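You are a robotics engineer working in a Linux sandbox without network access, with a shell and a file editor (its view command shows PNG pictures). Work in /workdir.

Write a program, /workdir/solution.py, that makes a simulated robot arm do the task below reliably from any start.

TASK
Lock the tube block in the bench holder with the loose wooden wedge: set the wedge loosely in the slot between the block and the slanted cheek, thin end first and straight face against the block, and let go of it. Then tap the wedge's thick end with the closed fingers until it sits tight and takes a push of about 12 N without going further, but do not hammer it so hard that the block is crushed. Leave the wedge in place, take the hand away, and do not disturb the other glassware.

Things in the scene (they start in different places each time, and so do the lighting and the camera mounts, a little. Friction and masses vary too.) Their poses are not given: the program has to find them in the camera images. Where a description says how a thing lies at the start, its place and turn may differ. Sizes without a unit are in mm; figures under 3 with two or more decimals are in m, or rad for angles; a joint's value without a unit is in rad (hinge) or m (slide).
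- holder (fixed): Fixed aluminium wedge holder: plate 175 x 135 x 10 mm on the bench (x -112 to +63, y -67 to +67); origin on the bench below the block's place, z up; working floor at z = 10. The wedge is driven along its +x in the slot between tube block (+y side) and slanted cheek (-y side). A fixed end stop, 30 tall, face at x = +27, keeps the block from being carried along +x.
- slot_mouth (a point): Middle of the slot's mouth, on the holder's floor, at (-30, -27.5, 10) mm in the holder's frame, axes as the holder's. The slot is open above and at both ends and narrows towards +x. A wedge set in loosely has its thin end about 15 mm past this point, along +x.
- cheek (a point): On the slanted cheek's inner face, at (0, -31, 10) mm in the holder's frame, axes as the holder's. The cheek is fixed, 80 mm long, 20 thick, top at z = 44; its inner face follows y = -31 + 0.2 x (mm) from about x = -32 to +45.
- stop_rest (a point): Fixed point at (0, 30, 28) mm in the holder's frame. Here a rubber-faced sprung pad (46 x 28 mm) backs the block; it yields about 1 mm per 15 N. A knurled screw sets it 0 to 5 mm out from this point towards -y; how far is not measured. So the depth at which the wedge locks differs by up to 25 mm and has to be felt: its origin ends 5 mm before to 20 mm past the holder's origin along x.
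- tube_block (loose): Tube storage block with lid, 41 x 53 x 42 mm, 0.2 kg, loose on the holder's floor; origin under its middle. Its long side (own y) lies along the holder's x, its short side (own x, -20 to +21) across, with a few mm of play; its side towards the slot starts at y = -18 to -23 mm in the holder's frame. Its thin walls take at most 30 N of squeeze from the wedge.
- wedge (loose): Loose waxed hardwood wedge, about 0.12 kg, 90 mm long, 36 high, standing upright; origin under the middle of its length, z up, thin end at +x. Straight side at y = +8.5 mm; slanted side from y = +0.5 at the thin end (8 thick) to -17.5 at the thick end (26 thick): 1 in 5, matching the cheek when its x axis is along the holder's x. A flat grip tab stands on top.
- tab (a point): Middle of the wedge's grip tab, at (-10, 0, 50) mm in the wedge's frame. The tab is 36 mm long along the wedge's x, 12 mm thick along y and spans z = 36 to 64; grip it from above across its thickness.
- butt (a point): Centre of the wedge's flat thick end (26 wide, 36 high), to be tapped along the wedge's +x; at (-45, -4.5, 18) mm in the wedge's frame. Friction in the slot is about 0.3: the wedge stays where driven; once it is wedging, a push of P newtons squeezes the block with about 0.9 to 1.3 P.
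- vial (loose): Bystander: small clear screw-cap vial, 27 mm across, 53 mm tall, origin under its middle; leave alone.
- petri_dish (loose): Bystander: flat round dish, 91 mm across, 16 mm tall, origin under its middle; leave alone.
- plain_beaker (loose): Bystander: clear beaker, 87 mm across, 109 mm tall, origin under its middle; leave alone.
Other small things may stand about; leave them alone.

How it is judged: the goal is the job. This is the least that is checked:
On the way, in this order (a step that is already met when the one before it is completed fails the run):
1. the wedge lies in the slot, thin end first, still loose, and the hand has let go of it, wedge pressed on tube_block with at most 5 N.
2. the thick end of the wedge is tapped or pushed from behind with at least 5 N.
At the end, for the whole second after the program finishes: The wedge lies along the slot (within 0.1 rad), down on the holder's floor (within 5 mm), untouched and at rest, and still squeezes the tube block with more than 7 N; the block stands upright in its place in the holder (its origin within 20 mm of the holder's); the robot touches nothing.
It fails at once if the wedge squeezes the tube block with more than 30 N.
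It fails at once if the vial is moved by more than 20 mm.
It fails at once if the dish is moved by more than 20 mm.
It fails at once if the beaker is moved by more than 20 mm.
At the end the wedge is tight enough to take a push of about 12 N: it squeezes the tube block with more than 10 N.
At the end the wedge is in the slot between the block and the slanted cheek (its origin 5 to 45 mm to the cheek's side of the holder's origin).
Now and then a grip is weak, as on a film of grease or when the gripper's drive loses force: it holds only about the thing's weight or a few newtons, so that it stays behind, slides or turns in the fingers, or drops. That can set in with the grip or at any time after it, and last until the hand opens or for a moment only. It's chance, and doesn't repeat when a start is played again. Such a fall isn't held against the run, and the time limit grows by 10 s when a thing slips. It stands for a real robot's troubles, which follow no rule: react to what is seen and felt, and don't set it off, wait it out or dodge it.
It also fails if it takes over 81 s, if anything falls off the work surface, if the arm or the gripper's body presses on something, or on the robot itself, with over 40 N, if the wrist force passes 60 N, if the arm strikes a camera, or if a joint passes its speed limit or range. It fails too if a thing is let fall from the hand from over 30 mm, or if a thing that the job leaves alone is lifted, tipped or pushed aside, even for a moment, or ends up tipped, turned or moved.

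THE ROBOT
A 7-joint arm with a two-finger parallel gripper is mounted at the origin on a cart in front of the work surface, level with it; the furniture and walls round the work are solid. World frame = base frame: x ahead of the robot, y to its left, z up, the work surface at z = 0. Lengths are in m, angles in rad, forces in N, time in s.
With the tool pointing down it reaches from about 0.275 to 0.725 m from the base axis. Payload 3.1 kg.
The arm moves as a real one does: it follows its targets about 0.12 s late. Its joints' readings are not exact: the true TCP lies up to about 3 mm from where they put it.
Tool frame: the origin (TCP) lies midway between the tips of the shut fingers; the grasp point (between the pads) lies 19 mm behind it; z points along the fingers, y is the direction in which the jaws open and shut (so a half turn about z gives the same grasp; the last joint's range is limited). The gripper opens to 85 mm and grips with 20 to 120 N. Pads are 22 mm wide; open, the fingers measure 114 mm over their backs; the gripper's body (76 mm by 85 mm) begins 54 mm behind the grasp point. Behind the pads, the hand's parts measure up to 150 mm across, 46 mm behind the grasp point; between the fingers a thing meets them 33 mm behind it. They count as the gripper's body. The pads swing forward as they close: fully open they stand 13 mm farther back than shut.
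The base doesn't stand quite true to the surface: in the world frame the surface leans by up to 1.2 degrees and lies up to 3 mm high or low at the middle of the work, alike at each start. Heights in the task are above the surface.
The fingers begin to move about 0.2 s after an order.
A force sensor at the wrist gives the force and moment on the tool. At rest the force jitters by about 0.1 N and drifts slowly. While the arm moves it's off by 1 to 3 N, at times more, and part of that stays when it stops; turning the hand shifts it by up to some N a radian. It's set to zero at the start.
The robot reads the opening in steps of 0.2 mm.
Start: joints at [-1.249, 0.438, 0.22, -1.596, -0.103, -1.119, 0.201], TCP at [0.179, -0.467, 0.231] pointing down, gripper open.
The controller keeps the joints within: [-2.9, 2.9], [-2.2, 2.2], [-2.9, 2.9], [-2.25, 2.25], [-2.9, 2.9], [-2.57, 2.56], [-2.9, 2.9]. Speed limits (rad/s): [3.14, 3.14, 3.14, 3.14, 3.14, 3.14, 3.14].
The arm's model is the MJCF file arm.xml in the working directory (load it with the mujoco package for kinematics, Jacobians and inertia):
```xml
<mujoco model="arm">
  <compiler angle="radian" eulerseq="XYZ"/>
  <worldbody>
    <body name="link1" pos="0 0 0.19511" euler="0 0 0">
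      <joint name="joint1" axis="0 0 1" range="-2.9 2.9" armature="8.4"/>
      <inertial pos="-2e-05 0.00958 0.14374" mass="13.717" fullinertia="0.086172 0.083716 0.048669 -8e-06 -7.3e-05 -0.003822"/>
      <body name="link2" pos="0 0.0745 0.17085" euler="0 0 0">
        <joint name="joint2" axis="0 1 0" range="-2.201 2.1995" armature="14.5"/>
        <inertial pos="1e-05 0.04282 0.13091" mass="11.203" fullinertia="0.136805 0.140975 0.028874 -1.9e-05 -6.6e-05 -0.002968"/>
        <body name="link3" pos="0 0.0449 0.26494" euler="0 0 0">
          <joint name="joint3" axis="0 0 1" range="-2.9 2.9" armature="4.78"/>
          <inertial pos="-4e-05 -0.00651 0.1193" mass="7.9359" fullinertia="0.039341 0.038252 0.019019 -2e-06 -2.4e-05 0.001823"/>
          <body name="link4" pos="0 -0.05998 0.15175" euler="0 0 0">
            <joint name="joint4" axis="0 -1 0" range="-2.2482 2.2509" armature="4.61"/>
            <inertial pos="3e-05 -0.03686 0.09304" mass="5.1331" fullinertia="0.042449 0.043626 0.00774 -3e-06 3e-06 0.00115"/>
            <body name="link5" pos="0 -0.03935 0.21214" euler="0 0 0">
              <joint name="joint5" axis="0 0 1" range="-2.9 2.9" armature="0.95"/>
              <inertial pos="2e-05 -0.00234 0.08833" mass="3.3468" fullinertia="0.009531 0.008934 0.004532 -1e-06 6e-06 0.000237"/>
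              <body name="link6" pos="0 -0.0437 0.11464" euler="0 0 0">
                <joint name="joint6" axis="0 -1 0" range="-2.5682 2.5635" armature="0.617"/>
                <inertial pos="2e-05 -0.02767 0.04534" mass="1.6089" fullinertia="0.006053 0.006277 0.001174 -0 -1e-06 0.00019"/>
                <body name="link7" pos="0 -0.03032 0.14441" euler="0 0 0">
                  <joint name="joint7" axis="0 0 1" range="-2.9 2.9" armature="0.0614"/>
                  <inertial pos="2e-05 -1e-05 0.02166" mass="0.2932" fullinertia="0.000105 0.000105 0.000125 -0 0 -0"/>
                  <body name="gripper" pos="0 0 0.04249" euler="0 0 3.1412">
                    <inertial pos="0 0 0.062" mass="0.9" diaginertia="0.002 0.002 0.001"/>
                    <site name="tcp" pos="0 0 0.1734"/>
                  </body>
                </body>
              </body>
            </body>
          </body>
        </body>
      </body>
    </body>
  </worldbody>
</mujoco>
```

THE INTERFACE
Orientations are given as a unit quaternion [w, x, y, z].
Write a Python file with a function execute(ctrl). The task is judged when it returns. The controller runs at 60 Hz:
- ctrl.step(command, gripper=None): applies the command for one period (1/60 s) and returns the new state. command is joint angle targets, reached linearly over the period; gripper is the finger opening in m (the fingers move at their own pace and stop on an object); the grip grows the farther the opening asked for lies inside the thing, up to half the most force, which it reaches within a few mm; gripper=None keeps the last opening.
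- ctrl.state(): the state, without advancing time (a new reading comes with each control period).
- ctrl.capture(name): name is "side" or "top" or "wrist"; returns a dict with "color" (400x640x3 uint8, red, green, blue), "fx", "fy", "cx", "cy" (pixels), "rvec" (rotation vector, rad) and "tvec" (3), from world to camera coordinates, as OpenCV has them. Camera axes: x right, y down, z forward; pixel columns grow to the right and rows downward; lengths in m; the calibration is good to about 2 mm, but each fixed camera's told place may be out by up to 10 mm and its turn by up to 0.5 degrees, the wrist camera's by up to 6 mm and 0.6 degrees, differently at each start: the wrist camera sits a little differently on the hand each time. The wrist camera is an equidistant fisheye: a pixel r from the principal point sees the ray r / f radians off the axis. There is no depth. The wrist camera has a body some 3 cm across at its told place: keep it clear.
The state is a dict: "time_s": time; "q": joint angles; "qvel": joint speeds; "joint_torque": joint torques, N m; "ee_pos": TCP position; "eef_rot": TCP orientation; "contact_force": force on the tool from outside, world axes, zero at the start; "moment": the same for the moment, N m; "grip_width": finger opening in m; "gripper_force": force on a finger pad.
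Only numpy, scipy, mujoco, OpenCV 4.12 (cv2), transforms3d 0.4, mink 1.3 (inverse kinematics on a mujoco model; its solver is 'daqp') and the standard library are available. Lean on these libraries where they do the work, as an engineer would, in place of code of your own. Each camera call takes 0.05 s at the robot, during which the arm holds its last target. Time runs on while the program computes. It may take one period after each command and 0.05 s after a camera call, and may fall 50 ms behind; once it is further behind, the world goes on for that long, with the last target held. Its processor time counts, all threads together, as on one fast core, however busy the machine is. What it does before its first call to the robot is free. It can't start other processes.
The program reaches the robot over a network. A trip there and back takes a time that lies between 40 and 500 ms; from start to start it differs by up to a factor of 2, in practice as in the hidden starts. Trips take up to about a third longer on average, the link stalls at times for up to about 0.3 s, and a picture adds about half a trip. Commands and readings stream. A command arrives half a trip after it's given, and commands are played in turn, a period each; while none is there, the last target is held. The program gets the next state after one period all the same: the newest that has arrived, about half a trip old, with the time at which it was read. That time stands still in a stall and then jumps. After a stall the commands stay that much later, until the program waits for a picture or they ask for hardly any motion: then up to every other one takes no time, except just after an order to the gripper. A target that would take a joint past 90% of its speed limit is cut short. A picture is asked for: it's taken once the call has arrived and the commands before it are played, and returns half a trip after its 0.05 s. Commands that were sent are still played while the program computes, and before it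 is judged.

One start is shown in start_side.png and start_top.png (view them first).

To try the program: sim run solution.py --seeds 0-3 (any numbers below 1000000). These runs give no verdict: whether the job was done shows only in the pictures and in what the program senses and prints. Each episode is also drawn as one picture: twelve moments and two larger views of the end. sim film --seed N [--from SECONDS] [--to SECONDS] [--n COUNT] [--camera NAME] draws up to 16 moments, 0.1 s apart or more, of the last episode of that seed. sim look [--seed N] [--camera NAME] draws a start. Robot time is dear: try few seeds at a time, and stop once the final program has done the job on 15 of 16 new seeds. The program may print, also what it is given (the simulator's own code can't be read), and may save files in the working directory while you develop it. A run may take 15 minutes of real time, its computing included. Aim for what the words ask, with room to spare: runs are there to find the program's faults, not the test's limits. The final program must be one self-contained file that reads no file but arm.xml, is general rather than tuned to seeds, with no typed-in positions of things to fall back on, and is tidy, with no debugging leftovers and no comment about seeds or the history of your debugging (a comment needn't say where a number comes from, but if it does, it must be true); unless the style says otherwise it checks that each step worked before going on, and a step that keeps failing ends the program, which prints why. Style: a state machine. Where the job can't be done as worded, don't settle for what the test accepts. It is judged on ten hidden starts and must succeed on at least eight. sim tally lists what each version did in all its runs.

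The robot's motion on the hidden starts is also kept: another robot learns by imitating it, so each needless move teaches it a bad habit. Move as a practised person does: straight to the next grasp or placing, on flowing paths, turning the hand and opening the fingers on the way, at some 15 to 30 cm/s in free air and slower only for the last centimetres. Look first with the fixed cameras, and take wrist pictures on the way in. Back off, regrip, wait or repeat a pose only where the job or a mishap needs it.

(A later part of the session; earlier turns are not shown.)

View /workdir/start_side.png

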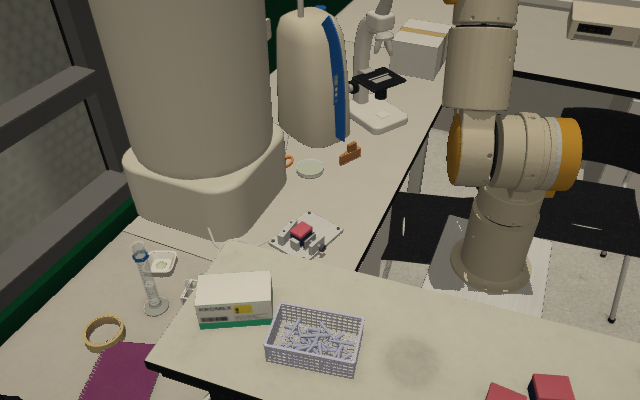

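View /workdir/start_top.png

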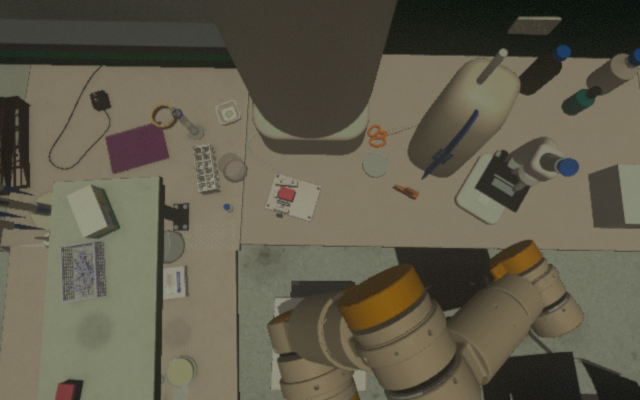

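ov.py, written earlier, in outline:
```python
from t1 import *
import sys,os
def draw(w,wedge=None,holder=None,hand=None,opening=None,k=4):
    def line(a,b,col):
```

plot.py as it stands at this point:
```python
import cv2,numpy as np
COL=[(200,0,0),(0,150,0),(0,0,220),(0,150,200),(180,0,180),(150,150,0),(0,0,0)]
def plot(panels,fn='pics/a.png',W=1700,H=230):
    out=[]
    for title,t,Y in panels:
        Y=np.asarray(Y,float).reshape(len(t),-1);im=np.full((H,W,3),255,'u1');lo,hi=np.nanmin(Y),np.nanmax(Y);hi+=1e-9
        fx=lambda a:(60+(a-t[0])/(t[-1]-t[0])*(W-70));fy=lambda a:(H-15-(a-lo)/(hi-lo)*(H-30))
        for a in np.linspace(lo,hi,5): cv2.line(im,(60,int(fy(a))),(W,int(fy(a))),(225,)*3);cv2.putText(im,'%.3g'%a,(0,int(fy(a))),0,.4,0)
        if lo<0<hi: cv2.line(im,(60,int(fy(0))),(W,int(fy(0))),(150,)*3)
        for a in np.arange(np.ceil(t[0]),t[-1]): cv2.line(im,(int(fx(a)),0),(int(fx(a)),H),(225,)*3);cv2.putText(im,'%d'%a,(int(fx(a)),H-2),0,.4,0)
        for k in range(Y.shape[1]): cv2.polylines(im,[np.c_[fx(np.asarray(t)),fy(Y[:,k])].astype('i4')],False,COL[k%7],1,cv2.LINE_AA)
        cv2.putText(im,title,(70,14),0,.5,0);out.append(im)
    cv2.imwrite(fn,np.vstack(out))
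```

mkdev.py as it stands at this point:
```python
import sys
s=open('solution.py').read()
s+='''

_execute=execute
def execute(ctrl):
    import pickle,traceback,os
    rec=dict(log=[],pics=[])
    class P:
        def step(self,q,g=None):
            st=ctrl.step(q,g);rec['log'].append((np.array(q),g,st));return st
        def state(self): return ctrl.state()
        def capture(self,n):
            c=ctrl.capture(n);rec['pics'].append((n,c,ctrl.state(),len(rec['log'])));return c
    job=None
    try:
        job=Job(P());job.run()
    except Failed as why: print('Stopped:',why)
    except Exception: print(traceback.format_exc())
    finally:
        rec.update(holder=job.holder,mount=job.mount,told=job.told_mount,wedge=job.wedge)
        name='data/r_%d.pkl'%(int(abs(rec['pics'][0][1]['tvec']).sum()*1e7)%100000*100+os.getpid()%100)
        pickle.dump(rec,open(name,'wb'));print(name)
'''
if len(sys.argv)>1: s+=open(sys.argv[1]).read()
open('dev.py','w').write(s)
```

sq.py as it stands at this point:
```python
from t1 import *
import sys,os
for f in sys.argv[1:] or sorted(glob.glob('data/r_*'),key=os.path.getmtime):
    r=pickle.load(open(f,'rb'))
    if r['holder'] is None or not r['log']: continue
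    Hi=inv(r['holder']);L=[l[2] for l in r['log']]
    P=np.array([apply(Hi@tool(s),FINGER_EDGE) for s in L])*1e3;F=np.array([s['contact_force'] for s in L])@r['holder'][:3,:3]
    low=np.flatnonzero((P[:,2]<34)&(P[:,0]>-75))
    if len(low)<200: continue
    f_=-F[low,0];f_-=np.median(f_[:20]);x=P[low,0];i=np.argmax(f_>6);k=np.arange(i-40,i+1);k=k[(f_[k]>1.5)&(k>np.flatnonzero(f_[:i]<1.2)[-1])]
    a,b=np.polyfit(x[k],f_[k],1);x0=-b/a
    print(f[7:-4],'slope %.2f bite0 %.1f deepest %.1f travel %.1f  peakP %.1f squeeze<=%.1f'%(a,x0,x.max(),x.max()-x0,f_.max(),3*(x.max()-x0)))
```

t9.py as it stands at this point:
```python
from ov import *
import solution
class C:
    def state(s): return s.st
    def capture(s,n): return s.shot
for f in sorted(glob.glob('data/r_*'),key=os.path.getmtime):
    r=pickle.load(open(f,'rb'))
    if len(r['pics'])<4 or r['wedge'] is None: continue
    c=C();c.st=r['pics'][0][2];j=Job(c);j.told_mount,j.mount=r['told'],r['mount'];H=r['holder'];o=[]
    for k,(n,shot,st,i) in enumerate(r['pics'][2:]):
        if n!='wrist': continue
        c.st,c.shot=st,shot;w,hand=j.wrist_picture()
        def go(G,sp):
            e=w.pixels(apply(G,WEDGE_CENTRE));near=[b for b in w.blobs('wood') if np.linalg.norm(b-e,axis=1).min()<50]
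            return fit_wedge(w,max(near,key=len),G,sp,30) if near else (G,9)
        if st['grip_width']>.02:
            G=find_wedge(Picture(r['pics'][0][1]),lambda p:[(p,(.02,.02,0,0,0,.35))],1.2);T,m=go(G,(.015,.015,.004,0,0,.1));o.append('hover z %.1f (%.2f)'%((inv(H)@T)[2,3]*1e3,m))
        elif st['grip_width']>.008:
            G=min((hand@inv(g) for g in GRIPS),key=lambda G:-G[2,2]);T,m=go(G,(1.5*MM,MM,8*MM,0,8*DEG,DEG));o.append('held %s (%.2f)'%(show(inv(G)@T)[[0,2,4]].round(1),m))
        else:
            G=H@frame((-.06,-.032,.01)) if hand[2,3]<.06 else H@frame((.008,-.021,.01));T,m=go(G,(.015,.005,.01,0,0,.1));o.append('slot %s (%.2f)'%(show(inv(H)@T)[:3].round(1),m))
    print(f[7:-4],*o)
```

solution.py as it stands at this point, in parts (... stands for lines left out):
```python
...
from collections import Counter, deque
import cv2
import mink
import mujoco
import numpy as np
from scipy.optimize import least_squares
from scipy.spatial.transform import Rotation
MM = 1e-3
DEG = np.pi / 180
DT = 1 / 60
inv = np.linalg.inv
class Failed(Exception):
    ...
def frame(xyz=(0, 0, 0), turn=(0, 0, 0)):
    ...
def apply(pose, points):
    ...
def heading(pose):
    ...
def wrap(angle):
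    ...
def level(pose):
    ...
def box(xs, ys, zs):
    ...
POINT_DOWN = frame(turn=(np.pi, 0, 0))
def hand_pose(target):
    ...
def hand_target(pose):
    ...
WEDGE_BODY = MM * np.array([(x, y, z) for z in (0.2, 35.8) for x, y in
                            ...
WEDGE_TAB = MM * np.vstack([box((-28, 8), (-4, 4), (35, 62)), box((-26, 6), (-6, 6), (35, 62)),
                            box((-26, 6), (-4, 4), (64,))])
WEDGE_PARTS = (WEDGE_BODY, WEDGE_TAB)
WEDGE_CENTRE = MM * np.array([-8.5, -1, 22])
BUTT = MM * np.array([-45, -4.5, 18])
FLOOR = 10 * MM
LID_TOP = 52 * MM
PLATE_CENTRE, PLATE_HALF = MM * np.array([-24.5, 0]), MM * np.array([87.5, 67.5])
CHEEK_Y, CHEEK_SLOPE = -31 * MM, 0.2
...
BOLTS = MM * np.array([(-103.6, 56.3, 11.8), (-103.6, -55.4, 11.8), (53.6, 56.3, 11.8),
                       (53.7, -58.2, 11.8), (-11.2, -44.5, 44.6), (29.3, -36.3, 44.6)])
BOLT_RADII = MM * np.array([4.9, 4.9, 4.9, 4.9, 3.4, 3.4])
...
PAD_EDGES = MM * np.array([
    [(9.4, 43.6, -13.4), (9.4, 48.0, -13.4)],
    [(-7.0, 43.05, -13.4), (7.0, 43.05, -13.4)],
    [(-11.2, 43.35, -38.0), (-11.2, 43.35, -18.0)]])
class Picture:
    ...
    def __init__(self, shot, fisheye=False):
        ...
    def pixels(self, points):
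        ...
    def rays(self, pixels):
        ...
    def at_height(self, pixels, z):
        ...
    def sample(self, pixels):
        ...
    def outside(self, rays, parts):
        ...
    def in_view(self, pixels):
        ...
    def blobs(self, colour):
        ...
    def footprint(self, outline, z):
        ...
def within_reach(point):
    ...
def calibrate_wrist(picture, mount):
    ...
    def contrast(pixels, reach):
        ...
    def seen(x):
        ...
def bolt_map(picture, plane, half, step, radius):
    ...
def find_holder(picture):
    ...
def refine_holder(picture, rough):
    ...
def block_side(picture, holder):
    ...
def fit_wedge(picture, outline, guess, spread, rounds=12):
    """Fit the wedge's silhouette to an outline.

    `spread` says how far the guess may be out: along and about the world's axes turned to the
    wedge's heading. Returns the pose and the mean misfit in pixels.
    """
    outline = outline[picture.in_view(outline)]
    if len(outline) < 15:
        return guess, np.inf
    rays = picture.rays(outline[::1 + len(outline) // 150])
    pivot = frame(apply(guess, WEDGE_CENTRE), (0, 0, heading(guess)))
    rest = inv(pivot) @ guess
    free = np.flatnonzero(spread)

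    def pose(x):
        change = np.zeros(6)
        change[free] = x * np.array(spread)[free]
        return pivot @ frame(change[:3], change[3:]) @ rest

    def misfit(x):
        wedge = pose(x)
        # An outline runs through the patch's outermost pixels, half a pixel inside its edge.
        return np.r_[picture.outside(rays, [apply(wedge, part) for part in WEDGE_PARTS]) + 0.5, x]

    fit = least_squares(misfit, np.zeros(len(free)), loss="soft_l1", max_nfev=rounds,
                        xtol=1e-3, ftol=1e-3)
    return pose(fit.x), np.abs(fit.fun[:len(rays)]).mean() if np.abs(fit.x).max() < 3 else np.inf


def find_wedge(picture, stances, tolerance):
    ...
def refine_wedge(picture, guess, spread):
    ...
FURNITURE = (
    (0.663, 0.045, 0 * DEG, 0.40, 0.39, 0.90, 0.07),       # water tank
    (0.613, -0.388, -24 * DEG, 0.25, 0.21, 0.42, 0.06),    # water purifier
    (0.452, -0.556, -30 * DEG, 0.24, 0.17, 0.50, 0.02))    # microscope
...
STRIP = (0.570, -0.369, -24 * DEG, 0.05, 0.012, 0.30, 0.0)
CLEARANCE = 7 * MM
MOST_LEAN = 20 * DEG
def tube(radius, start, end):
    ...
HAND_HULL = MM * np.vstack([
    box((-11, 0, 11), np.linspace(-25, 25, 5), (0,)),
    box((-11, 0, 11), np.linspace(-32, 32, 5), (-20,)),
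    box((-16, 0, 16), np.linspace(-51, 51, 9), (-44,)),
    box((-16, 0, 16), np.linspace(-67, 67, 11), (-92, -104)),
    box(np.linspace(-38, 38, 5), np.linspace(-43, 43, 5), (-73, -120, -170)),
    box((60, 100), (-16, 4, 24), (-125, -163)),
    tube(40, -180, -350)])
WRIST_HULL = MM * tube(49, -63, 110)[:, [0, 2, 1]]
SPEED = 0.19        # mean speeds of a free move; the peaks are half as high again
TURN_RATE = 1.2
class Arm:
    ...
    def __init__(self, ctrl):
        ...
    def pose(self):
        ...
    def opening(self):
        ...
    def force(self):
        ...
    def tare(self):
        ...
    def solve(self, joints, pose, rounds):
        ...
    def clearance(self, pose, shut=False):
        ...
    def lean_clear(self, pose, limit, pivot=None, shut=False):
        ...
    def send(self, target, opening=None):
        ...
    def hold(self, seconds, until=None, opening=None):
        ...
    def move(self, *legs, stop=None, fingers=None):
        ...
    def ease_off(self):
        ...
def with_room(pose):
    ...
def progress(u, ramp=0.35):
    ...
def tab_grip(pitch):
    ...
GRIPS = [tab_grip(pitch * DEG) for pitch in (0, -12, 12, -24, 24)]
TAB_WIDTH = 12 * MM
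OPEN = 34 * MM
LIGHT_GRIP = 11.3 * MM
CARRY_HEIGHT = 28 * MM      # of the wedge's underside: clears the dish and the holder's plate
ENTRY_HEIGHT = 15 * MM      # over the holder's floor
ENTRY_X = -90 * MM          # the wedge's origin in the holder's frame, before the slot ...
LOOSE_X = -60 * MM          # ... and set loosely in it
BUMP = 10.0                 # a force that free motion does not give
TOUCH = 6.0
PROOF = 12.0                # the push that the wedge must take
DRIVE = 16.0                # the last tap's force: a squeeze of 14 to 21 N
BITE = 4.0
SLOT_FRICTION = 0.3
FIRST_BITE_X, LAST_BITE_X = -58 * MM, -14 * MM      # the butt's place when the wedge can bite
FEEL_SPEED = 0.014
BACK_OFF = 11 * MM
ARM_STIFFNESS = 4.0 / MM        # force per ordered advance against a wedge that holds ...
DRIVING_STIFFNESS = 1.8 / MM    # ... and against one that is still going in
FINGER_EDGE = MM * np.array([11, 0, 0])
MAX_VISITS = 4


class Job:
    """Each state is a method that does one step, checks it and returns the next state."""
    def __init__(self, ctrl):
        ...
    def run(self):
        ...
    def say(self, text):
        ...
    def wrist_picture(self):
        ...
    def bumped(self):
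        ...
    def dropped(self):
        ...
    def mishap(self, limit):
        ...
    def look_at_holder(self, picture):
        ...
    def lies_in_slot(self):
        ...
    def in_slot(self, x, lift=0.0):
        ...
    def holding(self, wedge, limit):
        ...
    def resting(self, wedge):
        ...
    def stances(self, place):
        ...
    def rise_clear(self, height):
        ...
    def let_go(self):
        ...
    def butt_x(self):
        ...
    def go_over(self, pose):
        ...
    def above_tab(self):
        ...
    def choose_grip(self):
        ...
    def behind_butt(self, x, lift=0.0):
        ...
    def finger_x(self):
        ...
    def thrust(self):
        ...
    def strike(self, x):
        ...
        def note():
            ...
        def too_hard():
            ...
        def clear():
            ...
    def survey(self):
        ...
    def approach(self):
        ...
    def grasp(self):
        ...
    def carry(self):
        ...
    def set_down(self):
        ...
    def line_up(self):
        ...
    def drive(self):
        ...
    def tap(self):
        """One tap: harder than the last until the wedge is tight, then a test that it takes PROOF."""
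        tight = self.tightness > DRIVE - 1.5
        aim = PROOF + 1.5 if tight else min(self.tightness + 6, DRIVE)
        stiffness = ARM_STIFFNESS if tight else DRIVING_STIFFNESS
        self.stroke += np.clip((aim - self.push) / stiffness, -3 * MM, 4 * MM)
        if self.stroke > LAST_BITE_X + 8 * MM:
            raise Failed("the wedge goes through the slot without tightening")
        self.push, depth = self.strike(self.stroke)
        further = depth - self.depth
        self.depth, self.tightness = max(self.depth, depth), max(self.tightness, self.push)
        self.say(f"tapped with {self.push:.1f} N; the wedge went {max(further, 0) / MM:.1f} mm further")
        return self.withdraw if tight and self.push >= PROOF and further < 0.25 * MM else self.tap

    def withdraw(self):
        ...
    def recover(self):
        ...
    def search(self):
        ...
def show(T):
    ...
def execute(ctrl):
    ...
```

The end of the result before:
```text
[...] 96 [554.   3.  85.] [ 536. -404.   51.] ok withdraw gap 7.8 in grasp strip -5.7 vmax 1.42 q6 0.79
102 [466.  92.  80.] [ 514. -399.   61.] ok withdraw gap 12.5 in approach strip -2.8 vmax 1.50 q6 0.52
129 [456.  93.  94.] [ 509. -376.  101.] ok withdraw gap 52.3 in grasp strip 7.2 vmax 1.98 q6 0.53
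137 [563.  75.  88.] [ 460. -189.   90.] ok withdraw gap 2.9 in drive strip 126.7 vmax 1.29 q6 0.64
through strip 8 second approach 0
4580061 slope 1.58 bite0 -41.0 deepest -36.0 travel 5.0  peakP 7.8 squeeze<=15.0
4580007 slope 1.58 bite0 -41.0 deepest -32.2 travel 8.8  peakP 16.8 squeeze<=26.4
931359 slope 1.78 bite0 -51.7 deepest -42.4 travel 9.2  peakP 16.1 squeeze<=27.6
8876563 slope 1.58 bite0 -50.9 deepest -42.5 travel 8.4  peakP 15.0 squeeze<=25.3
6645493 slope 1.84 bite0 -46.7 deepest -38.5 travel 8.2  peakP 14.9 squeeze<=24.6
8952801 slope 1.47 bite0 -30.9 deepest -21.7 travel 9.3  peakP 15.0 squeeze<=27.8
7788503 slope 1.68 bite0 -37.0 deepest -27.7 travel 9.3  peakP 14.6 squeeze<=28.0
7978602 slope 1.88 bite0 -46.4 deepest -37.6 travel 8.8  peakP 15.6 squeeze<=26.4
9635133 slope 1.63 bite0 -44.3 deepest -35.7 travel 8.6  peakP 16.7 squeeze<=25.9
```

```bash
cd /workdir; cat > pad.py <<'E'
from ov import *
from plot import plot
ims=[];pan=[]
for n in (4580007,931359,8876563,6645493,8952801,7788503,7978602,9635133):
    r=pickle.load(open(f'data/r_{n}.pkl','rb'));ws=[i for i,p in enumerate(r['pics']) if p[0]=='wrist' and .008<p[2]['grip_width']<.02][-1],len(r['pics'])-1
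    row=[];prof=[]
    for i in ws:
        w,_,_=pic(r,i);H=refine_holder(w,r['holder'])
        X,Y=np.meshgrid(np.arange(-30,30,.25),np.arange(70,10,-.1));uv=w.pixels(apply(H,np.stack([X,Y,X*0+42],-1)*1e-3)).astype('f4')
        o=cv2.remap(w.rgb,uv[...,0],uv[...,1],cv2.INTER_CUBIC);row.append((255*(o/255.)**.6).astype('u1'))
        g=np.log(w.sample(uv)+3);prof.append(np.median(g[:,np.r_[45:85,155:195]],axis=1))
    y=Y[:,0];e=[]
    for p in prof:
        d=-np.gradient(p);k=np.flatnonzero((y<38)&(y>24));j=k[d[k].argmax()];s=slice(j-9,j+10);e.append((y[s]*d[s].clip(0)).sum()/d[s].clip(0).sum())
    print(n,np.array(e),round(e[1]-e[0],2));ims.append(np.hstack(row))
cv2.imwrite('pics/a.png',np.vstack([np.hstack(ims[:4]),np.hstack(ims[4:])])[...,::-1])
E
python pad.py
```

View /workdir/pics/a.png

```text
4580007 [32.84 34.64] 1.8
931359 [30.59 32.58] 1.99
8876563 [30.84 32.14] 1.3
6645493 [31.4 32.9] 1.5
8952801 [34.64 36.67] 2.03
7788503 [33.5 35.6] 2.1
7978602 [31.73 33.44] 1.7
9635133 [32.46 33.96] 1.5
```

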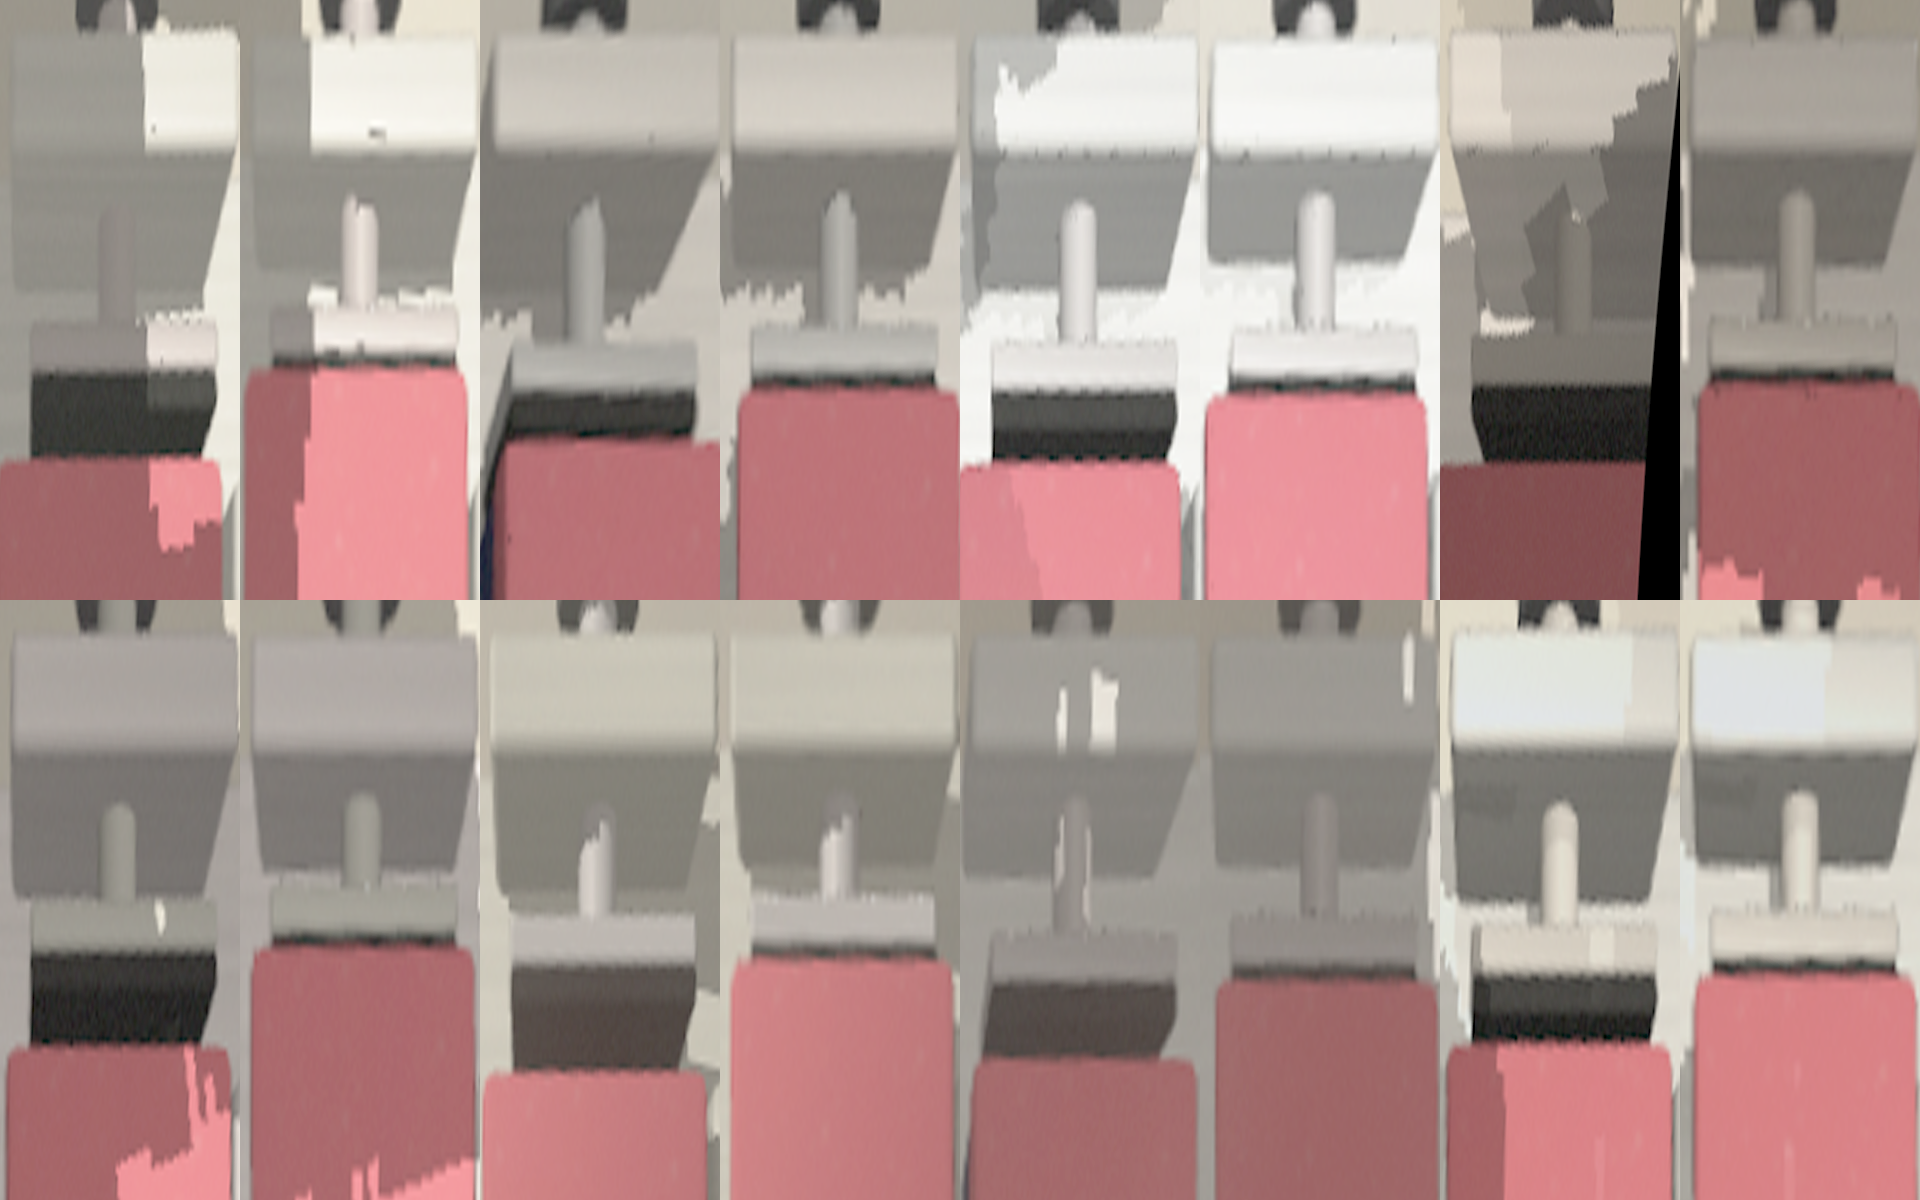

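```bash
cd /workdir; python - <<'E'
s=open('solution.py').read()
def rep(a,b):
    global s
    assert a in s,a
    s=s.replace(a,b)
rep("DRIVE = 16.0                # the last tap's force: a squeeze of 14 to 21 N","DRIVE = 14.3                # the hardest tap: well past PROOF, well short of crushing the block")
rep("tight = self.tightness > DRIVE - 1.5","tight = self.tightness > DRIVE - 1.2")
rep("aim = PROOF + 1.5 if tight else min(self.tightness + 6, DRIVE)","aim = PROOF + 0.8 if tight else min(self.tightness + 6, DRIVE)")
rep("DRIVING_STIFFNESS = 1.8 / MM","DRIVING_STIFFNESS = 1.5 / MM")
open('solution.py','w').write(s)
E
cat > pushout.py <<'E'

_w=Job.withdraw
def withdraw(self):
    _w(self);arm=self.arm;x0=self.depth-BUTT[0];y=CHEEK_Y+CHEEK_SLOPE*x0+.013
    def P(x,z): return level(self.holder@frame((x,y,FLOOR+z)))@frame(turn=(0,6*DEG,0))@POINT_DOWN@frame((.011,0,0))
    arm.move((P(x0+.056,.08),.15),(P(x0+.056,.02),.08));arm.hold(.8);arm.tare();arm.hold(.3);x=x0+.056;out=[]
    while x>x0+.030:
        x-=.005*DT;arm.send(hand_target(P(x,.02)));out.append((apply(inv(self.holder)@arm.pose,-FINGER_EDGE)[0]-x0-.045,*(arm.force@self.holder[:3,:3])))
    o=np.array(out);print('Q max',o[:,1].max());print(np.c_[o[::12,0]*1e3,o[::12,1],o[::12,3]].round(1).T.tolist())
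Job.withdraw=withdraw
E
python mkdev.py pushout.py; sim run dev.py --seeds 3,10 | grep -v ' s  [a-z_]*$'; python sq.py | tail -2
```

```text
seed 3: ran (26.51 s, 0.07 s of it while the program computed)
  peaks (forces smoothed over 0.04 s; joint_speed as a share of its limit): {'wrist_N': 15.36, 'joint_speed': 0.42}
  printed:
      2.7 s  wedge [489.0, -243.3, -1.2, 0.0, 0.0, 72.7] in holder [-228.2, -0.2, 0.0, 0.0, 0.0, -15.3]
      5.2 s  held [-1.1, 0.2, 0.3, -0.0, -1.1, 0.1] side -20.9
      6.2 s  set [-60.0, -32.1, 11.3, -0.3, -0.6, 0.0] grip 28.7
      7.6 s  lies [-60.8, -31.2, 10.0, -0.3, -0.6, 0.1]
     11.7 s  the wedge bit at -36.1 mm with 8.1 N
     13.0 s  tapped with 13.4 N; the wedge went 2.7 mm further
     14.0 s  tapped with 9.9 N; the wedge went 0.0 mm further
     15.1 s  tapped with 11.9 N; the wedge went 0.0 mm further
     16.2 s  tapped with 13.2 N; the wedge went 0.0 mm further
     17.2 s  ends [12.5, -20.4, 10.7, -0.3, -0.6, 0.1] off [0.9, -0.3, 0.7, 0.0, 0.0, 0.1]
     17.2 s  locked, with the wedge's origin +12 mm along the slot
    Q max 6.333256821043794
    [[11.2, 11.2, 11.2, 9.5, 8.0, 7.0, 6.0, 4.9, 3.9, 3.0, 2.0, 1.0, 0.0, -1.0, -1.4, -1.6, -3.0, -4.6, -6.7, -7.9, -8.6, -9.5, -10.4, -11.4, -12.4, -13.4, -13.7], [-0.1, -0.0, 0.0, -0.1, -0.1, 0.1, 0.0, 0.1, 0.1, 0.1, 0.1, 0.1, 0.3, 0.0, 2.3, 6.1, 5.0, 3.4, 1.7, 0.5, 0.5, 0.5, 0.4, 0.3, 0.3, 0.5, 3.1], [-0.1, 0.0, -0.1, -0.1, -0.1, -0.1, -0.1, -0.2, -0.1, -0.0, -0.1, -0.1, -0.0, 0.1, 0.9, 2.0, 0.7, -0.6, -0.2, -0.1, -0.0, -0.1, -0.2, -0.0, -0.1, -0.2, 0.6]]
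    data/r_4580034.pkl
seed 10: ran (24.55 s, 0.07 s of it while the program computed)
  peaks (forces smoothed over 0.04 s; joint_speed as a share of its limit): {'wrist_N': 28.34, 'joint_speed': 0.39}
  printed:
      2.5 s  wedge [416.3, -199.0, -1.3, 0.0, 0.0, 61.3] in holder [-247.8, -16.2, 0.0, 0.0, 0.0, -15.7]
      5.0 s  held [-1.1, 0.0, 1.4, -0.0, 0.2, -0.1] side -22.3
      6.1 s  set [-59.6, -32.8, 11.1, -0.3, -0.4, 0.0] grip 28.7
      7.4 s  lies [-60.5, -32.2, 10.0, -0.3, -0.3, -0.0]
     11.1 s  the wedge bit at -40.2 mm with 8.1 N
     12.3 s  tapped with 14.3 N; the wedge went 2.6 mm further
     13.3 s  tapped with 11.9 N; the wedge went 0.0 mm further
     14.3 s  tapped with 12.7 N; the wedge went 0.0 mm further
     15.3 s  ends [8.0, -20.6, 8.0, -0.3, -0.3, 0.2] off [0.7, 0.4, -2.0, 0.0, 0.0, 0.2]
     15.3 s  locked, with the wedge's origin +7 mm along the slot
    Q max 24.588234783882
    [[11.2, 11.3, 10.6, 10.3, 8.7, 6.7, 5.6, 4.8, 3.8, 2.8, 1.8, 0.8, -0.2, -1.2, -1.4, -1.6, -2.7, -4.3, -5.7, -5.9, -6.0, -6.1, -6.2, -6.3, -6.4, -6.4, -6.5], [-0.1, -0.0, 0.0, -0.0, 0.2, -0.1, 0.1, 0.0, 0.0, 0.2, -0.1, 0.3, 0.3, 0.0, 2.5, 6.1, 6.0, 4.0, 3.6, 6.0, 8.7, 11.4, 14.1, 17.0, 19.8, 22.6, 24.6], [-0.1, -0.1, 0.0, -0.1, -0.2, 0.0, -0.1, -0.1, 0.1, -0.1, -0.0, -0.2, -0.1, 0.2, 0.3, 0.9, 0.4, -0.4, 0.3, 0.9, 1.7, 2.3, 2.8, 3.1, 3.7, 4.2, 4.9]]
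    data/r_4575335.pkl
seed 3 drawn, picture: /workdir/pics/film_35_3.png
seed 10 drawn, picture: /workdir/pics/film_35_10.png
2 run
4575335 slope 1.93 bite0 -44.5 deepest 85.8 travel 130.2  peakP 14.3 squeeze<=390.6
4580034 slope 1.79 bite0 -40.7 deepest 90.7 travel 131.3  peakP 14.6 squeeze<=394.0
```

```bash
cd /workdir; python - <<'E'
s=open('solution.py').read()
def rep(a,b):
    global s
    assert a in s,a
    s=s.replace(a,b)
rep("DRIVE = 14.3 ","DRIVE = 15.0 ")
rep('''        aim = PROOF + 0.8 if tight else min(self.tightness + 6, DRIVE)
        stiffness = ARM_STIFFNESS if tight else DRIVING_STIFFNESS
        self.stroke += np.clip((aim - self.push) / stiffness, -3 * MM, 4 * MM)
''','''        if tight:
            self.stroke += np.clip((PROOF + 1.5 - self.push) / ARM_STIFFNESS, -0.2 * MM, 1 * MM)
        else:
            self.stroke += np.clip((DRIVE - self.push) / DRIVING_STIFFNESS, 0.5 * MM, 3.2 * MM)
''')
rep("further < 0.25 * MM","further < 0.3 * MM")
open('solution.py','w').write(s)
E
python mkdev.py; sim run dev.py --seeds 23,96,73,81,50 | grep -v ' s  [a-z_]*$'
```

```text
seed 23: ran (20.55 s, 0.17 s of it while the program computed)
  peaks (forces smoothed over 0.04 s; joint_speed as a share of its limit): {'wrist_N': 15.66, 'joint_speed': 0.36}
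  printed:
      2.7 s  wedge [572.7, -333.8, -2.3, 0.0, 0.0, 61.8] in holder [-447.3, -146.4, 0.0, 0.0, 0.0, -14.2]
      6.4 s  held [-0.7, 0.5, 4.8, -0.0, 1.1, -0.1] side -20.2
      7.5 s  set [-60.5, -32.2, 13.9, -0.2, -0.7, -0.1] grip 31.8
      9.1 s  lies [-59.5, -32.6, 9.9, -0.1, -0.7, -0.0]
     13.7 s  the wedge bit at -27.5 mm with 7.6 N
     14.9 s  tapped with 9.4 N; the wedge went 2.1 mm further
     16.1 s  tapped with 12.5 N; the wedge went 1.6 mm further
     17.2 s  tapped with 15.4 N; the wedge went 0.9 mm further
     18.3 s  tapped with 14.1 N; the wedge went 0.0 mm further
     19.2 s  ends [22.6, -18.5, 11.6, -0.1, -0.7, -0.2] off [0.5, -0.5, 1.6, 0.0, 0.0, -0.2]
     19.2 s  locked, with the wedge's origin +22 mm along the slot
    data/r_9271697.pkl
seed 96: ran (18.44 s, 0.07 s of it while the program computed)
  peaks (forces smoothed over 0.04 s; joint_speed as a share of its limit): {'wrist_N': 16.64, 'joint_speed': 0.45}
  printed:
      2.8 s  wedge [537.9, -395.0, 2.3, 0.0, 0.0, 52.2] in holder [-400.5, -20.8, 0.0, 0.0, 0.0, -32.8]
      6.0 s  held [-3.0, 0.9, -3.5, 0.0, 3.4, 0.2] side -20.2
      7.0 s  set [-59.7, -31.6, 10.8, -0.5, -0.5, -0.0] grip 26.4
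      8.3 s  lies [-60.6, -30.1, 10.3, -0.5, -0.4, 0.6]
     12.8 s  the wedge bit at -29.9 mm with 7.3 N
     13.9 s  tapped with 10.3 N; the wedge went 1.6 mm further
     15.1 s  tapped with 13.9 N; the wedge went 1.5 mm further
     16.2 s  tapped with 12.5 N; the wedge went 0.2 mm further
     17.1 s  ends [19.0, -19.4, 12.2, -0.5, -0.4, -0.0] off [0.5, -0.6, 2.2, 0.0, 0.0, -0.0]
     17.1 s  locked, with the wedge's origin +18 mm along the slot
    data/r_6020901.pkl
seed 73: ran (20.86 s, 0.1 s of it while the program computed)
  peaks (forces smoothed over 0.04 s; joint_speed as a share of its limit): {'wrist_N': 16.41, 'joint_speed': 0.33}
  printed:
      2.8 s  wedge [485.9, -133.5, -2.2, 0.0, 0.0, 46.5] in holder [-210.2, 93.6, 0.0, 0.0, 0.0, -50.5]
      4.5 s  the wedge has slipped out of the fingers
      5.4 s  wedge [479.5, -134.5, -4.0, 0.0, 0.0, 46.0] in holder [-210.4, 100.2, -1.8, 0.0, 0.0, -51.0]
      8.0 s  held [0.7, 0.2, 1.9, 0.0, -0.7, -0.3] side -21.1
      9.1 s  set [-59.4, -33.3, 10.9, -5.0, -0.2, -0.0] grip 30.2
     10.3 s  lies [-57.3, -33.3, 12.6, -0.9, -0.5, -0.5]
     14.1 s  the wedge bit at -37.1 mm with 7.0 N
     15.3 s  tapped with 9.6 N; the wedge went 1.7 mm further
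     16.5 s  tapped with 12.8 N; the wedge went 1.8 mm further
     17.6 s  tapped with 14.3 N; the wedge went 1.3 mm further
     18.6 s  tapped with 13.4 N; the wedge went 0.0 mm further
     19.5 s  ends [13.6, -20.3, 11.6, -0.9, -0.4, 0.4] off [0.9, -0.3, 1.6, 0.0, 0.0, 0.4]
     19.5 s  locked, with the wedge's origin +13 mm along the slot
    data/r_6092299.pkl
seed 81: ran (21.06 s, 0.14 s of it while the program computed)
  peaks (forces smoothed over 0.04 s; joint_speed as a share of its limit): {'wrist_N': 17.31, 'joint_speed': 0.48}
  printed:
      3.3 s  wedge [515.9, -408.9, 0.1, 0.0, 0.0, 85.7] in holder [-487.8, 33.6, 0.0, 0.0, 0.0, -2.3]
      7.0 s  held [-1.6, 0.2, 0.9, -0.0, -0.7, 0.3] side -19.4
      8.1 s  set [-59.9, -32.4, 11.2, -4.4, -0.6, -0.0] grip 28.8
      9.3 s  lies [-60.3, -33.0, 11.1, -0.3, -0.4, 0.2]
     13.3 s  the wedge bit at -36.3 mm with 7.2 N
     14.4 s  tapped with 10.1 N; the wedge went 1.6 mm further
     15.6 s  tapped with 13.2 N; the wedge went 1.6 mm further
     16.7 s  tapped with 14.9 N; the wedge went 0.7 mm further
     17.8 s  tapped with 13.6 N; the wedge went 0.4 mm further
     18.8 s  tapped with 13.1 N; the wedge went 0.1 mm further
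     19.7 s  ends [13.6, -20.0, 12.5, -0.3, -0.4, 0.1] off [0.5, -0.1, 2.5, 0.0, 0.0, 0.1]
     19.7 s  locked, with the wedge's origin +13 mm along the slot
    data/r_5155803.pkl
seed 50: ran (17.49 s, 0.12 s of it while the program computed)
  peaks (forces smoothed over 0.04 s; joint_speed as a share of its limit): {'wrist_N': 14.13, 'joint_speed': 0.41}
  printed:
      2.5 s  wedge [426.1, -227.6, 0.4, 0.0, 0.0, 65.2] in holder [-197.7, 138.8, 0.0, 0.0, 0.0, -30.8]
      5.3 s  held [-2.5, 0.4, -0.8, 0.0, -0.1, -0.3] side -20.1
      6.4 s  set [-59.8, -32.5, 12.2, -1.1, -0.7, 0.0] grip 27.4
      7.7 s  lies [-62.9, -31.7, 13.7, -0.9, -0.7, -0.1]
     11.8 s  the wedge bit at -34.3 mm with 7.1 N
     13.0 s  tapped with 10.5 N; the wedge went 1.8 mm further
     14.2 s  tapped with 13.8 N; the wedge went 1.9 mm further
     15.2 s  tapped with 12.9 N; the wedge went 0.2 mm further
     16.1 s  ends [15.5, -19.8, 14.7, -0.9, -0.7, -0.1] off [0.9, -0.3, 4.7, 0.0, 0.0, -0.1]
    Stopped: the wedge felt tight, but does not lie where it was driven
    data/r_6044545.pkl
seed 23 drawn, picture: /workdir/pics/film_40_23.png
seed 50 drawn, picture: /workdir/pics/film_40_50.png
seed 73 drawn, picture: /workdir/pics/film_40_73.png
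seed 81 drawn, picture: /workdir/pics/film_40_81.png
seed 96 drawn, picture: /workdir/pics/film_40_96.png
5 run
```

```bash
cd /workdir; cat > t10.py <<'E'
from ov import *
import solution
ls=solution.least_squares;info=[]
def spy(f,x0,**k):
    o=ls(f,x0,**k)
    if len(x0)==6 and 'loss' not in k: info.append((len(o.fun)-6)//2);info.append(np.hypot(*o.fun[:-6].reshape(-1,2).T).max().round(2))
    return o
solution.least_squares=spy
for f in sorted(glob.glob('data/r_*'),key=os.path.getmtime)[-14:]:
    r=pickle.load(open(f,'rb'));H=r['holder'];o=[]
    if len(r['pics'])<6: continue
    for i in (-3,-2,-1):
        w,_,_=pic(r,i);info.clear();h=refine_holder(w,level(H));o.append('%s n=%s'%(None if h is None else show(inv(H)@h).round(1),[float(a) for a in info]))
    print(f[7:-4],*o)
r=pickle.load(open('data/r_6044545.pkl','rb'))
cv2.imwrite('pics/a.png',np.hstack([draw(pic(r,i)[0],None,r['holder'],k=2)[:,200:900] for i in(-3,-2,-1)])[...,::-1])
E
python t10.py
```

View /workdir/pics/a.png

```text
6059783 None n=[] [-0.  -0.  -0.1  0.   0.   0. ] n=[6.0, 0.57] [ 0.4 -0.1  0.9 -0.4 -0.6  0.1] n=[4.0, 1.74, 3.0, 0.33]
2172880 None n=[] [-0.  -0.  -0.1  0.   0.   0. ] n=[6.0, 0.29] [ 0.2  0.5  0.6  0.  -0.3  0. ] n=[3.0, 0.38]
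7788503 [-0.  -0.  -0.1  0.  -0.  -0. ] n=[6.0, 0.34] [ 0.6  0.4 -1.   0.2  0.1  0.1] n=[6.0, 0.36] [-0.   0.  -0.7  0.3 -0.2  0.2] n=[6.0, 0.66]
7978602 [ 0.   0.  -0.1  0.   0.1 -0. ] n=[6.0, 0.33] [ 0.3  0.3 -0.1  0.1  0.1  0. ] n=[6.0, 0.28] [-0.1  0.1 -0.6  0.2 -0.1 -0. ] n=[6.0, 0.36]
9635133 [ 0. -0. -0. -0.  0. -0.] n=[6.0, 0.48] [ 0.5  0.1  0.2 -0.1 -0.1  0. ] n=[6.0, 0.36] [ 0.1 -0.1 -0.4 -0.1 -0.1 -0. ] n=[6.0, 0.31]
4575335 [-0. -0.  0. -0. -0. -0.] n=[6.0, 0.4] [ 0.5  0.  -0.2 -0.1  0.1  0.1] n=[6.0, 0.3] [ 0.2  0.  -0.2 -0.  -0.2  0.1] n=[6.0, 0.24]
4580034 [-0.   0.  -0.1  0.   0.   0. ] n=[6.0, 0.41] [ 0.5  0.4 -0.2  0.1  0.2  0.1] n=[6.0, 0.36] [-0.1  0.  -0.4  0.1  0.1  0. ] n=[6.0, 0.21]
6020901 [ 0.  -0.  -0.1 -0.   0.  -0. ] n=[6.0, 0.47] [ 0.2  0.3 -0.1 -0.1  0.1 -0. ] n=[6.0, 0.34] [-0.4 -0.1 -0.6  0.2 -0.   0. ] n=[6.0, 5.9, 5.0, 0.39]
9271697 [-0. -0. -0. -0.  0.  0.] n=[6.0, 0.28] [ 0.4 -0.  -0.3 -0.1 -0.   0.1] n=[6.0, 0.2] [-0.2 -0.5 -0.5 -0.  -0.1  0.2] n=[6.0, 0.21]
5155803 [-0.   0.  -0.1  0.   0.1 -0. ] n=[6.0, 0.67] [ 0.5  0.1 -0.5 -0.1  0.2  0.2] n=[6.0, 0.54] [-0.1 -0.4 -0.1 -0.3 -0.1  0.1] n=[6.0, 3.48, 5.0, 0.37]
6092299 [-0. -0. -0. -0.  0. -0.] n=[6.0, 0.39] [ 0.4 -0.1  0.4 -0.6 -0.   0.2] n=[5.0, 0.62] [-0.1  0.  -0.  -0.4 -0.1  0.1] n=[6.0, 5.86, 5.0, 0.17]
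6044545 [-0. -0. -0. -0.  0. -0.] n=[6.0, 0.96] [-0.7  0.1  0.1 -0.1  0.1  0.1] n=[6.0, 0.75] [-0.6 -0.3  0.8 -0.1 -0.1  0. ] n=[6.0, 2.8, 5.0, 0.48]
```

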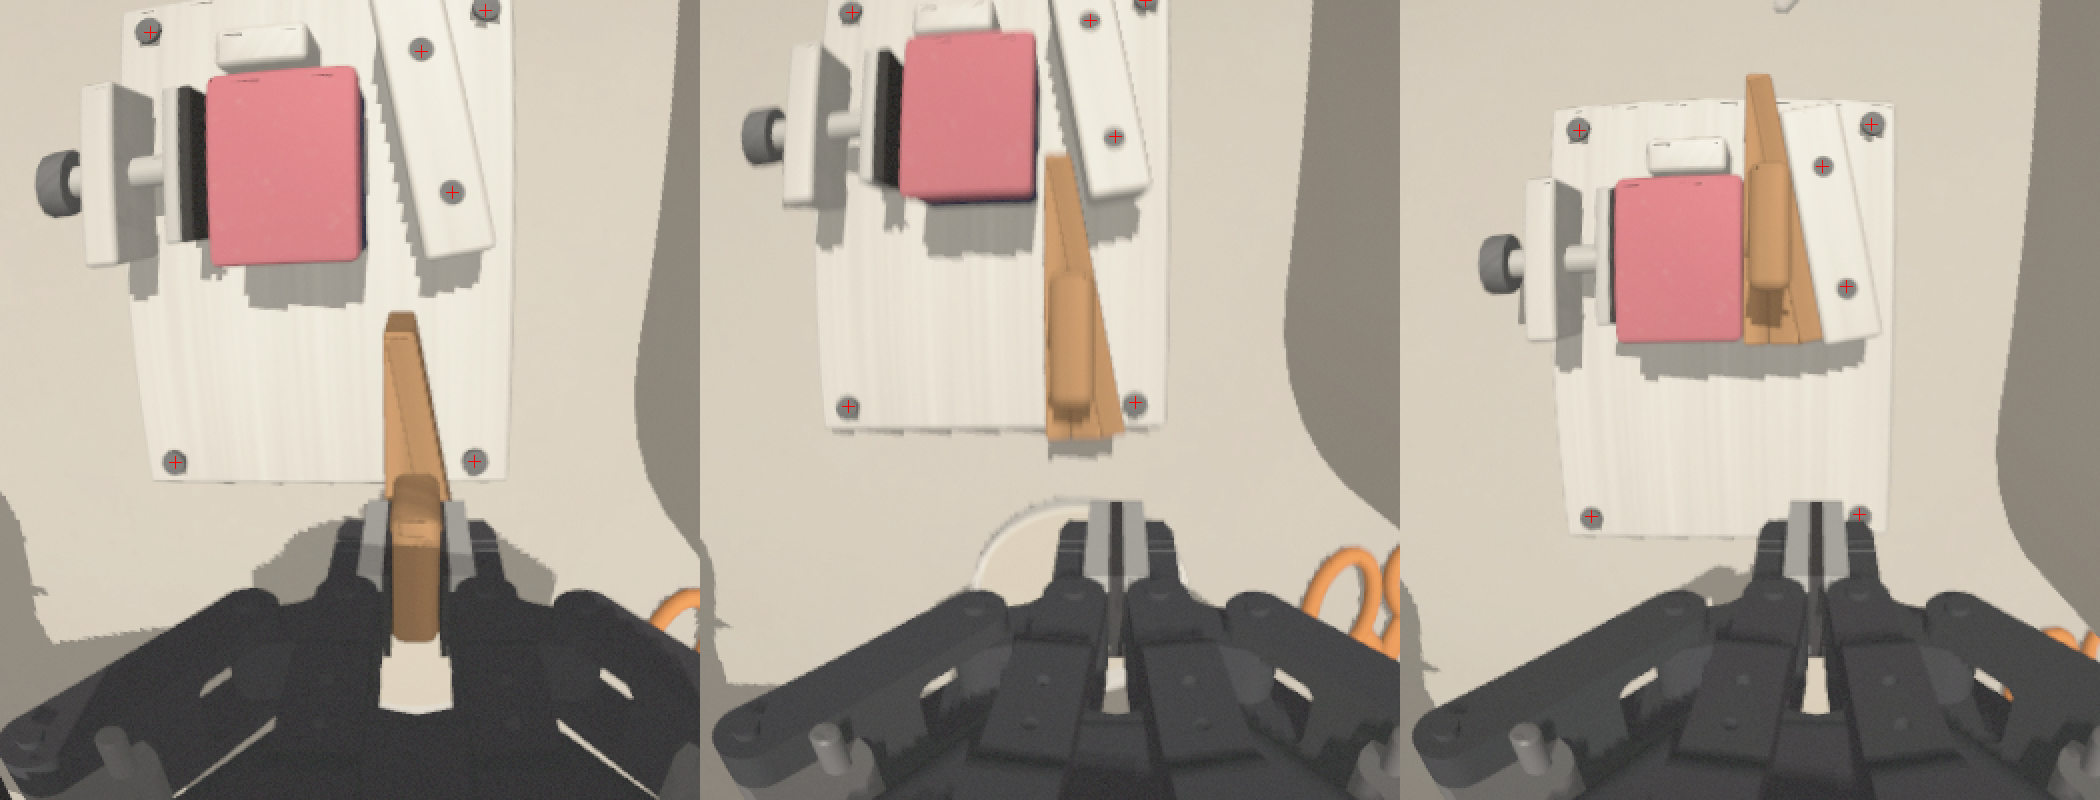

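```bash
cd /workdir; python - <<'E'
s=open('solution.py').read()
def rep(a,b):
    global s
    assert a in s,a
    s=s.replace(a,b)
rep("change[free] = x * np.array(spread)[free]","change[free] = x[1:] * np.array(spread)[free]")
rep('''        # An outline runs through the patch's outermost pixels, half a pixel inside its edge.
        return np.r_[picture.outside(rays, [apply(wedge, part) for part in WEDGE_PARTS]) + 0.5, x]
''','''        # The outline runs about half a pixel inside the edge; blur and light change that by x[0].
        inset = 0.5 + 0.4 * x[0]
        return np.r_[picture.outside(rays, [apply(wedge, part) for part in WEDGE_PARTS]) + inset, x]
''')
rep("np.zeros(len(free)), loss","np.zeros(1 + len(free)), loss")
rep("if np.abs(fit.x).max() < 3 else","if np.abs(fit.x).max() < 3.5 else")
open('solution.py','w').write(s)
t=open('t9.py').read()
t=t.replace("G=H@frame((-.06,-.032,.01)) if hand[2,3]<.06 else","G=H@frame((-.06,-.032,.01)) if apply(inv(H),hand[:3,3])[0]<-.11 else")
open('t9.py','w').write(t)
E
python t9.py; python t8.py
```

```text
4580061 hover z -0.8 (0.28) held [ 1.   6.3 -1.5] (0.26) slot [-58.8 -32.7  11.2] (0.39)
4580062 hover z 0.5 (0.28) held [-0.8  2.8  0.3] (0.24)
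4580007 hover z 0.6 (0.27) held [-0.7  2.9  0.2] (0.25) slot [-60.1 -31.5  11.3] (0.38) slot [ 13.  -20.   10.5] (0.25)
7978661 hover z 2.7 (0.25) hover z 4.4 (0.27) held [-1.3  2.1  1.9] (0.27)
931359 hover z -1.3 (0.25) held [-0.2 -0.5  0.4] (0.13) slot [-60.  -31.5  11.1] (0.36) slot [  2.2 -22.2  12. ] (0.26)
8876563 hover z 0.7 (0.29) held [ 0.4  3.3 -1.8] (0.26) slot [-59.9 -32.3  11.9] (0.37) slot [  3.1 -22.1   9.5] (0.31)
6645493 hover z 2.8 (0.37) held [-0.3  2.2  1.4] (0.26) slot [-58.  -31.6  11.1] (0.33) slot [  7.4 -21.7  10.5] (0.30)
8952801 hover z -3.0 (0.26) held [-1.6  0.4  0.5] (0.28) slot [-60.7 -32.1  11.6] (0.40) slot [ 23.4 -18.2  11.3] (0.28)
791546 hover z -3.1 (0.28) hover z 0.8 (9.00) held [ 1.4 -0.3 -1.1] (0.25) slot [-57.9 -32.3  11.5] (0.42)
4973350 hover z -0.3 (0.27) held [ 0.7 -4.4 -1.7] (0.26) hover z 0.8 (9.00) hover z 0.8 (9.00) held [-0.1  2.6 -0.5] (0.25) slot [-59.8 -31.   11.8] (0.36)
7146647 hover z 1.1 (0.28) slot [  8. -21.  10.] (9.00) hover z 0.6 (9.00) held [ -2.   -4.5 -13.3] (inf) hover z 0.6 (9.00) held [0.4 3.2 0.4] (0.22) slot [-58.6 -32.1  11.9] (0.34)
1561249 hover z -0.3 (0.26) hover z 0.8 (9.00) hover z 0.8 (9.00) hover z 0.8 (9.00)
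6059783 hover z 0.2 (0.26) hover z -1.7 (0.31) held [ 2.8  0.2 -1.1] (0.25) slot [-56.6 -30.8  10.9] (0.35)
2172880 hover z 0.7 (0.30) hover z -0.0 (0.27) held [ 0.8  1.  -0.6] (0.23) slot [-58.2 -29.9  11.2] (0.33)
6092241 hover z 1.2 (0.29) held [-1.   1.6  0.1] (0.23)
7788503 hover z -0.4 (0.24) held [-0.8  2.6  0.8] (0.25) slot [-60.2 -33.4  10.5] (0.31) slot [ 17.  -19.1  10.6] (0.36)
7978602 hover z 1.7 (0.27) held [-2.  -1.6  3.1] (0.20) slot [-59.4 -30.7  11.5] (0.27) slot [  8.1 -20.9   9.8] (0.34)
9635133 hover z 1.1 (0.25) hover z 0.6 (0.27) held [-0.1  0.9 -0.6] (0.24) slot [-59.1 -31.5  11.7] (0.30) slot [ 10.  -20.6  10.9] (0.26)
4575335 hover z 0.6 (0.26) held [-0.5  2.2 -0.1] (0.24) slot [-60.4 -32.2  11. ] (0.32) slot [  7.8 -20.8  11.5] (0.32)
4580034 hover z 0.0 (0.28) held [-0.9  0.5 -1.2] (0.27) slot [-60.8 -31.2  11.6] (0.38) slot [ 12.2 -20.3  10.8] (0.24)
6020901 hover z 0.1 (0.31) held [-2.3 -2.4  2.3] (0.16) slot [-60.7 -29.9  11.4] (0.29) slot [ 18.7 -18.9  11.5] (0.34)
9271697 hover z -0.5 (0.68) held [0.1 5.8 0.7] (0.24) slot [-59.6 -32.6  10.8] (0.33) slot [ 22.3 -18.4  10.6] (0.28)
5155803 hover z -0.2 (0.25) held [-1.1  1.4 -1.1] (0.24) slot [-60.4 -32.8  11.8] (0.30) slot [ 13.4 -19.8  12.2] (0.29)
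6092299 hover z 0.8 (0.28) hover z -1.5 (0.30) held [ 0.9  2.3 -0.7] (0.26) slot [-57.6 -33.   12.4] (0.41) slot [ 13.1 -19.7  13.5] (0.41)
6044545 hover z -2.9 (0.22) held [-1.9  0.5  0.4] (0.24) slot [-63.4 -31.1  12.4] (0.35) slot [ 15.2 -19.2  13.3] (0.35)
60 [504.69 101.37   0.     0.     0.    96.  ] [ 384.26 -270.59    0.      0.      0.     40.59] [0.24, 1.02]
160 [ 429.39  -97.82   74.    357.9  -430.12   39.34] [ 579.4   205.28   97.    603.05 -105.84  102.69]
```

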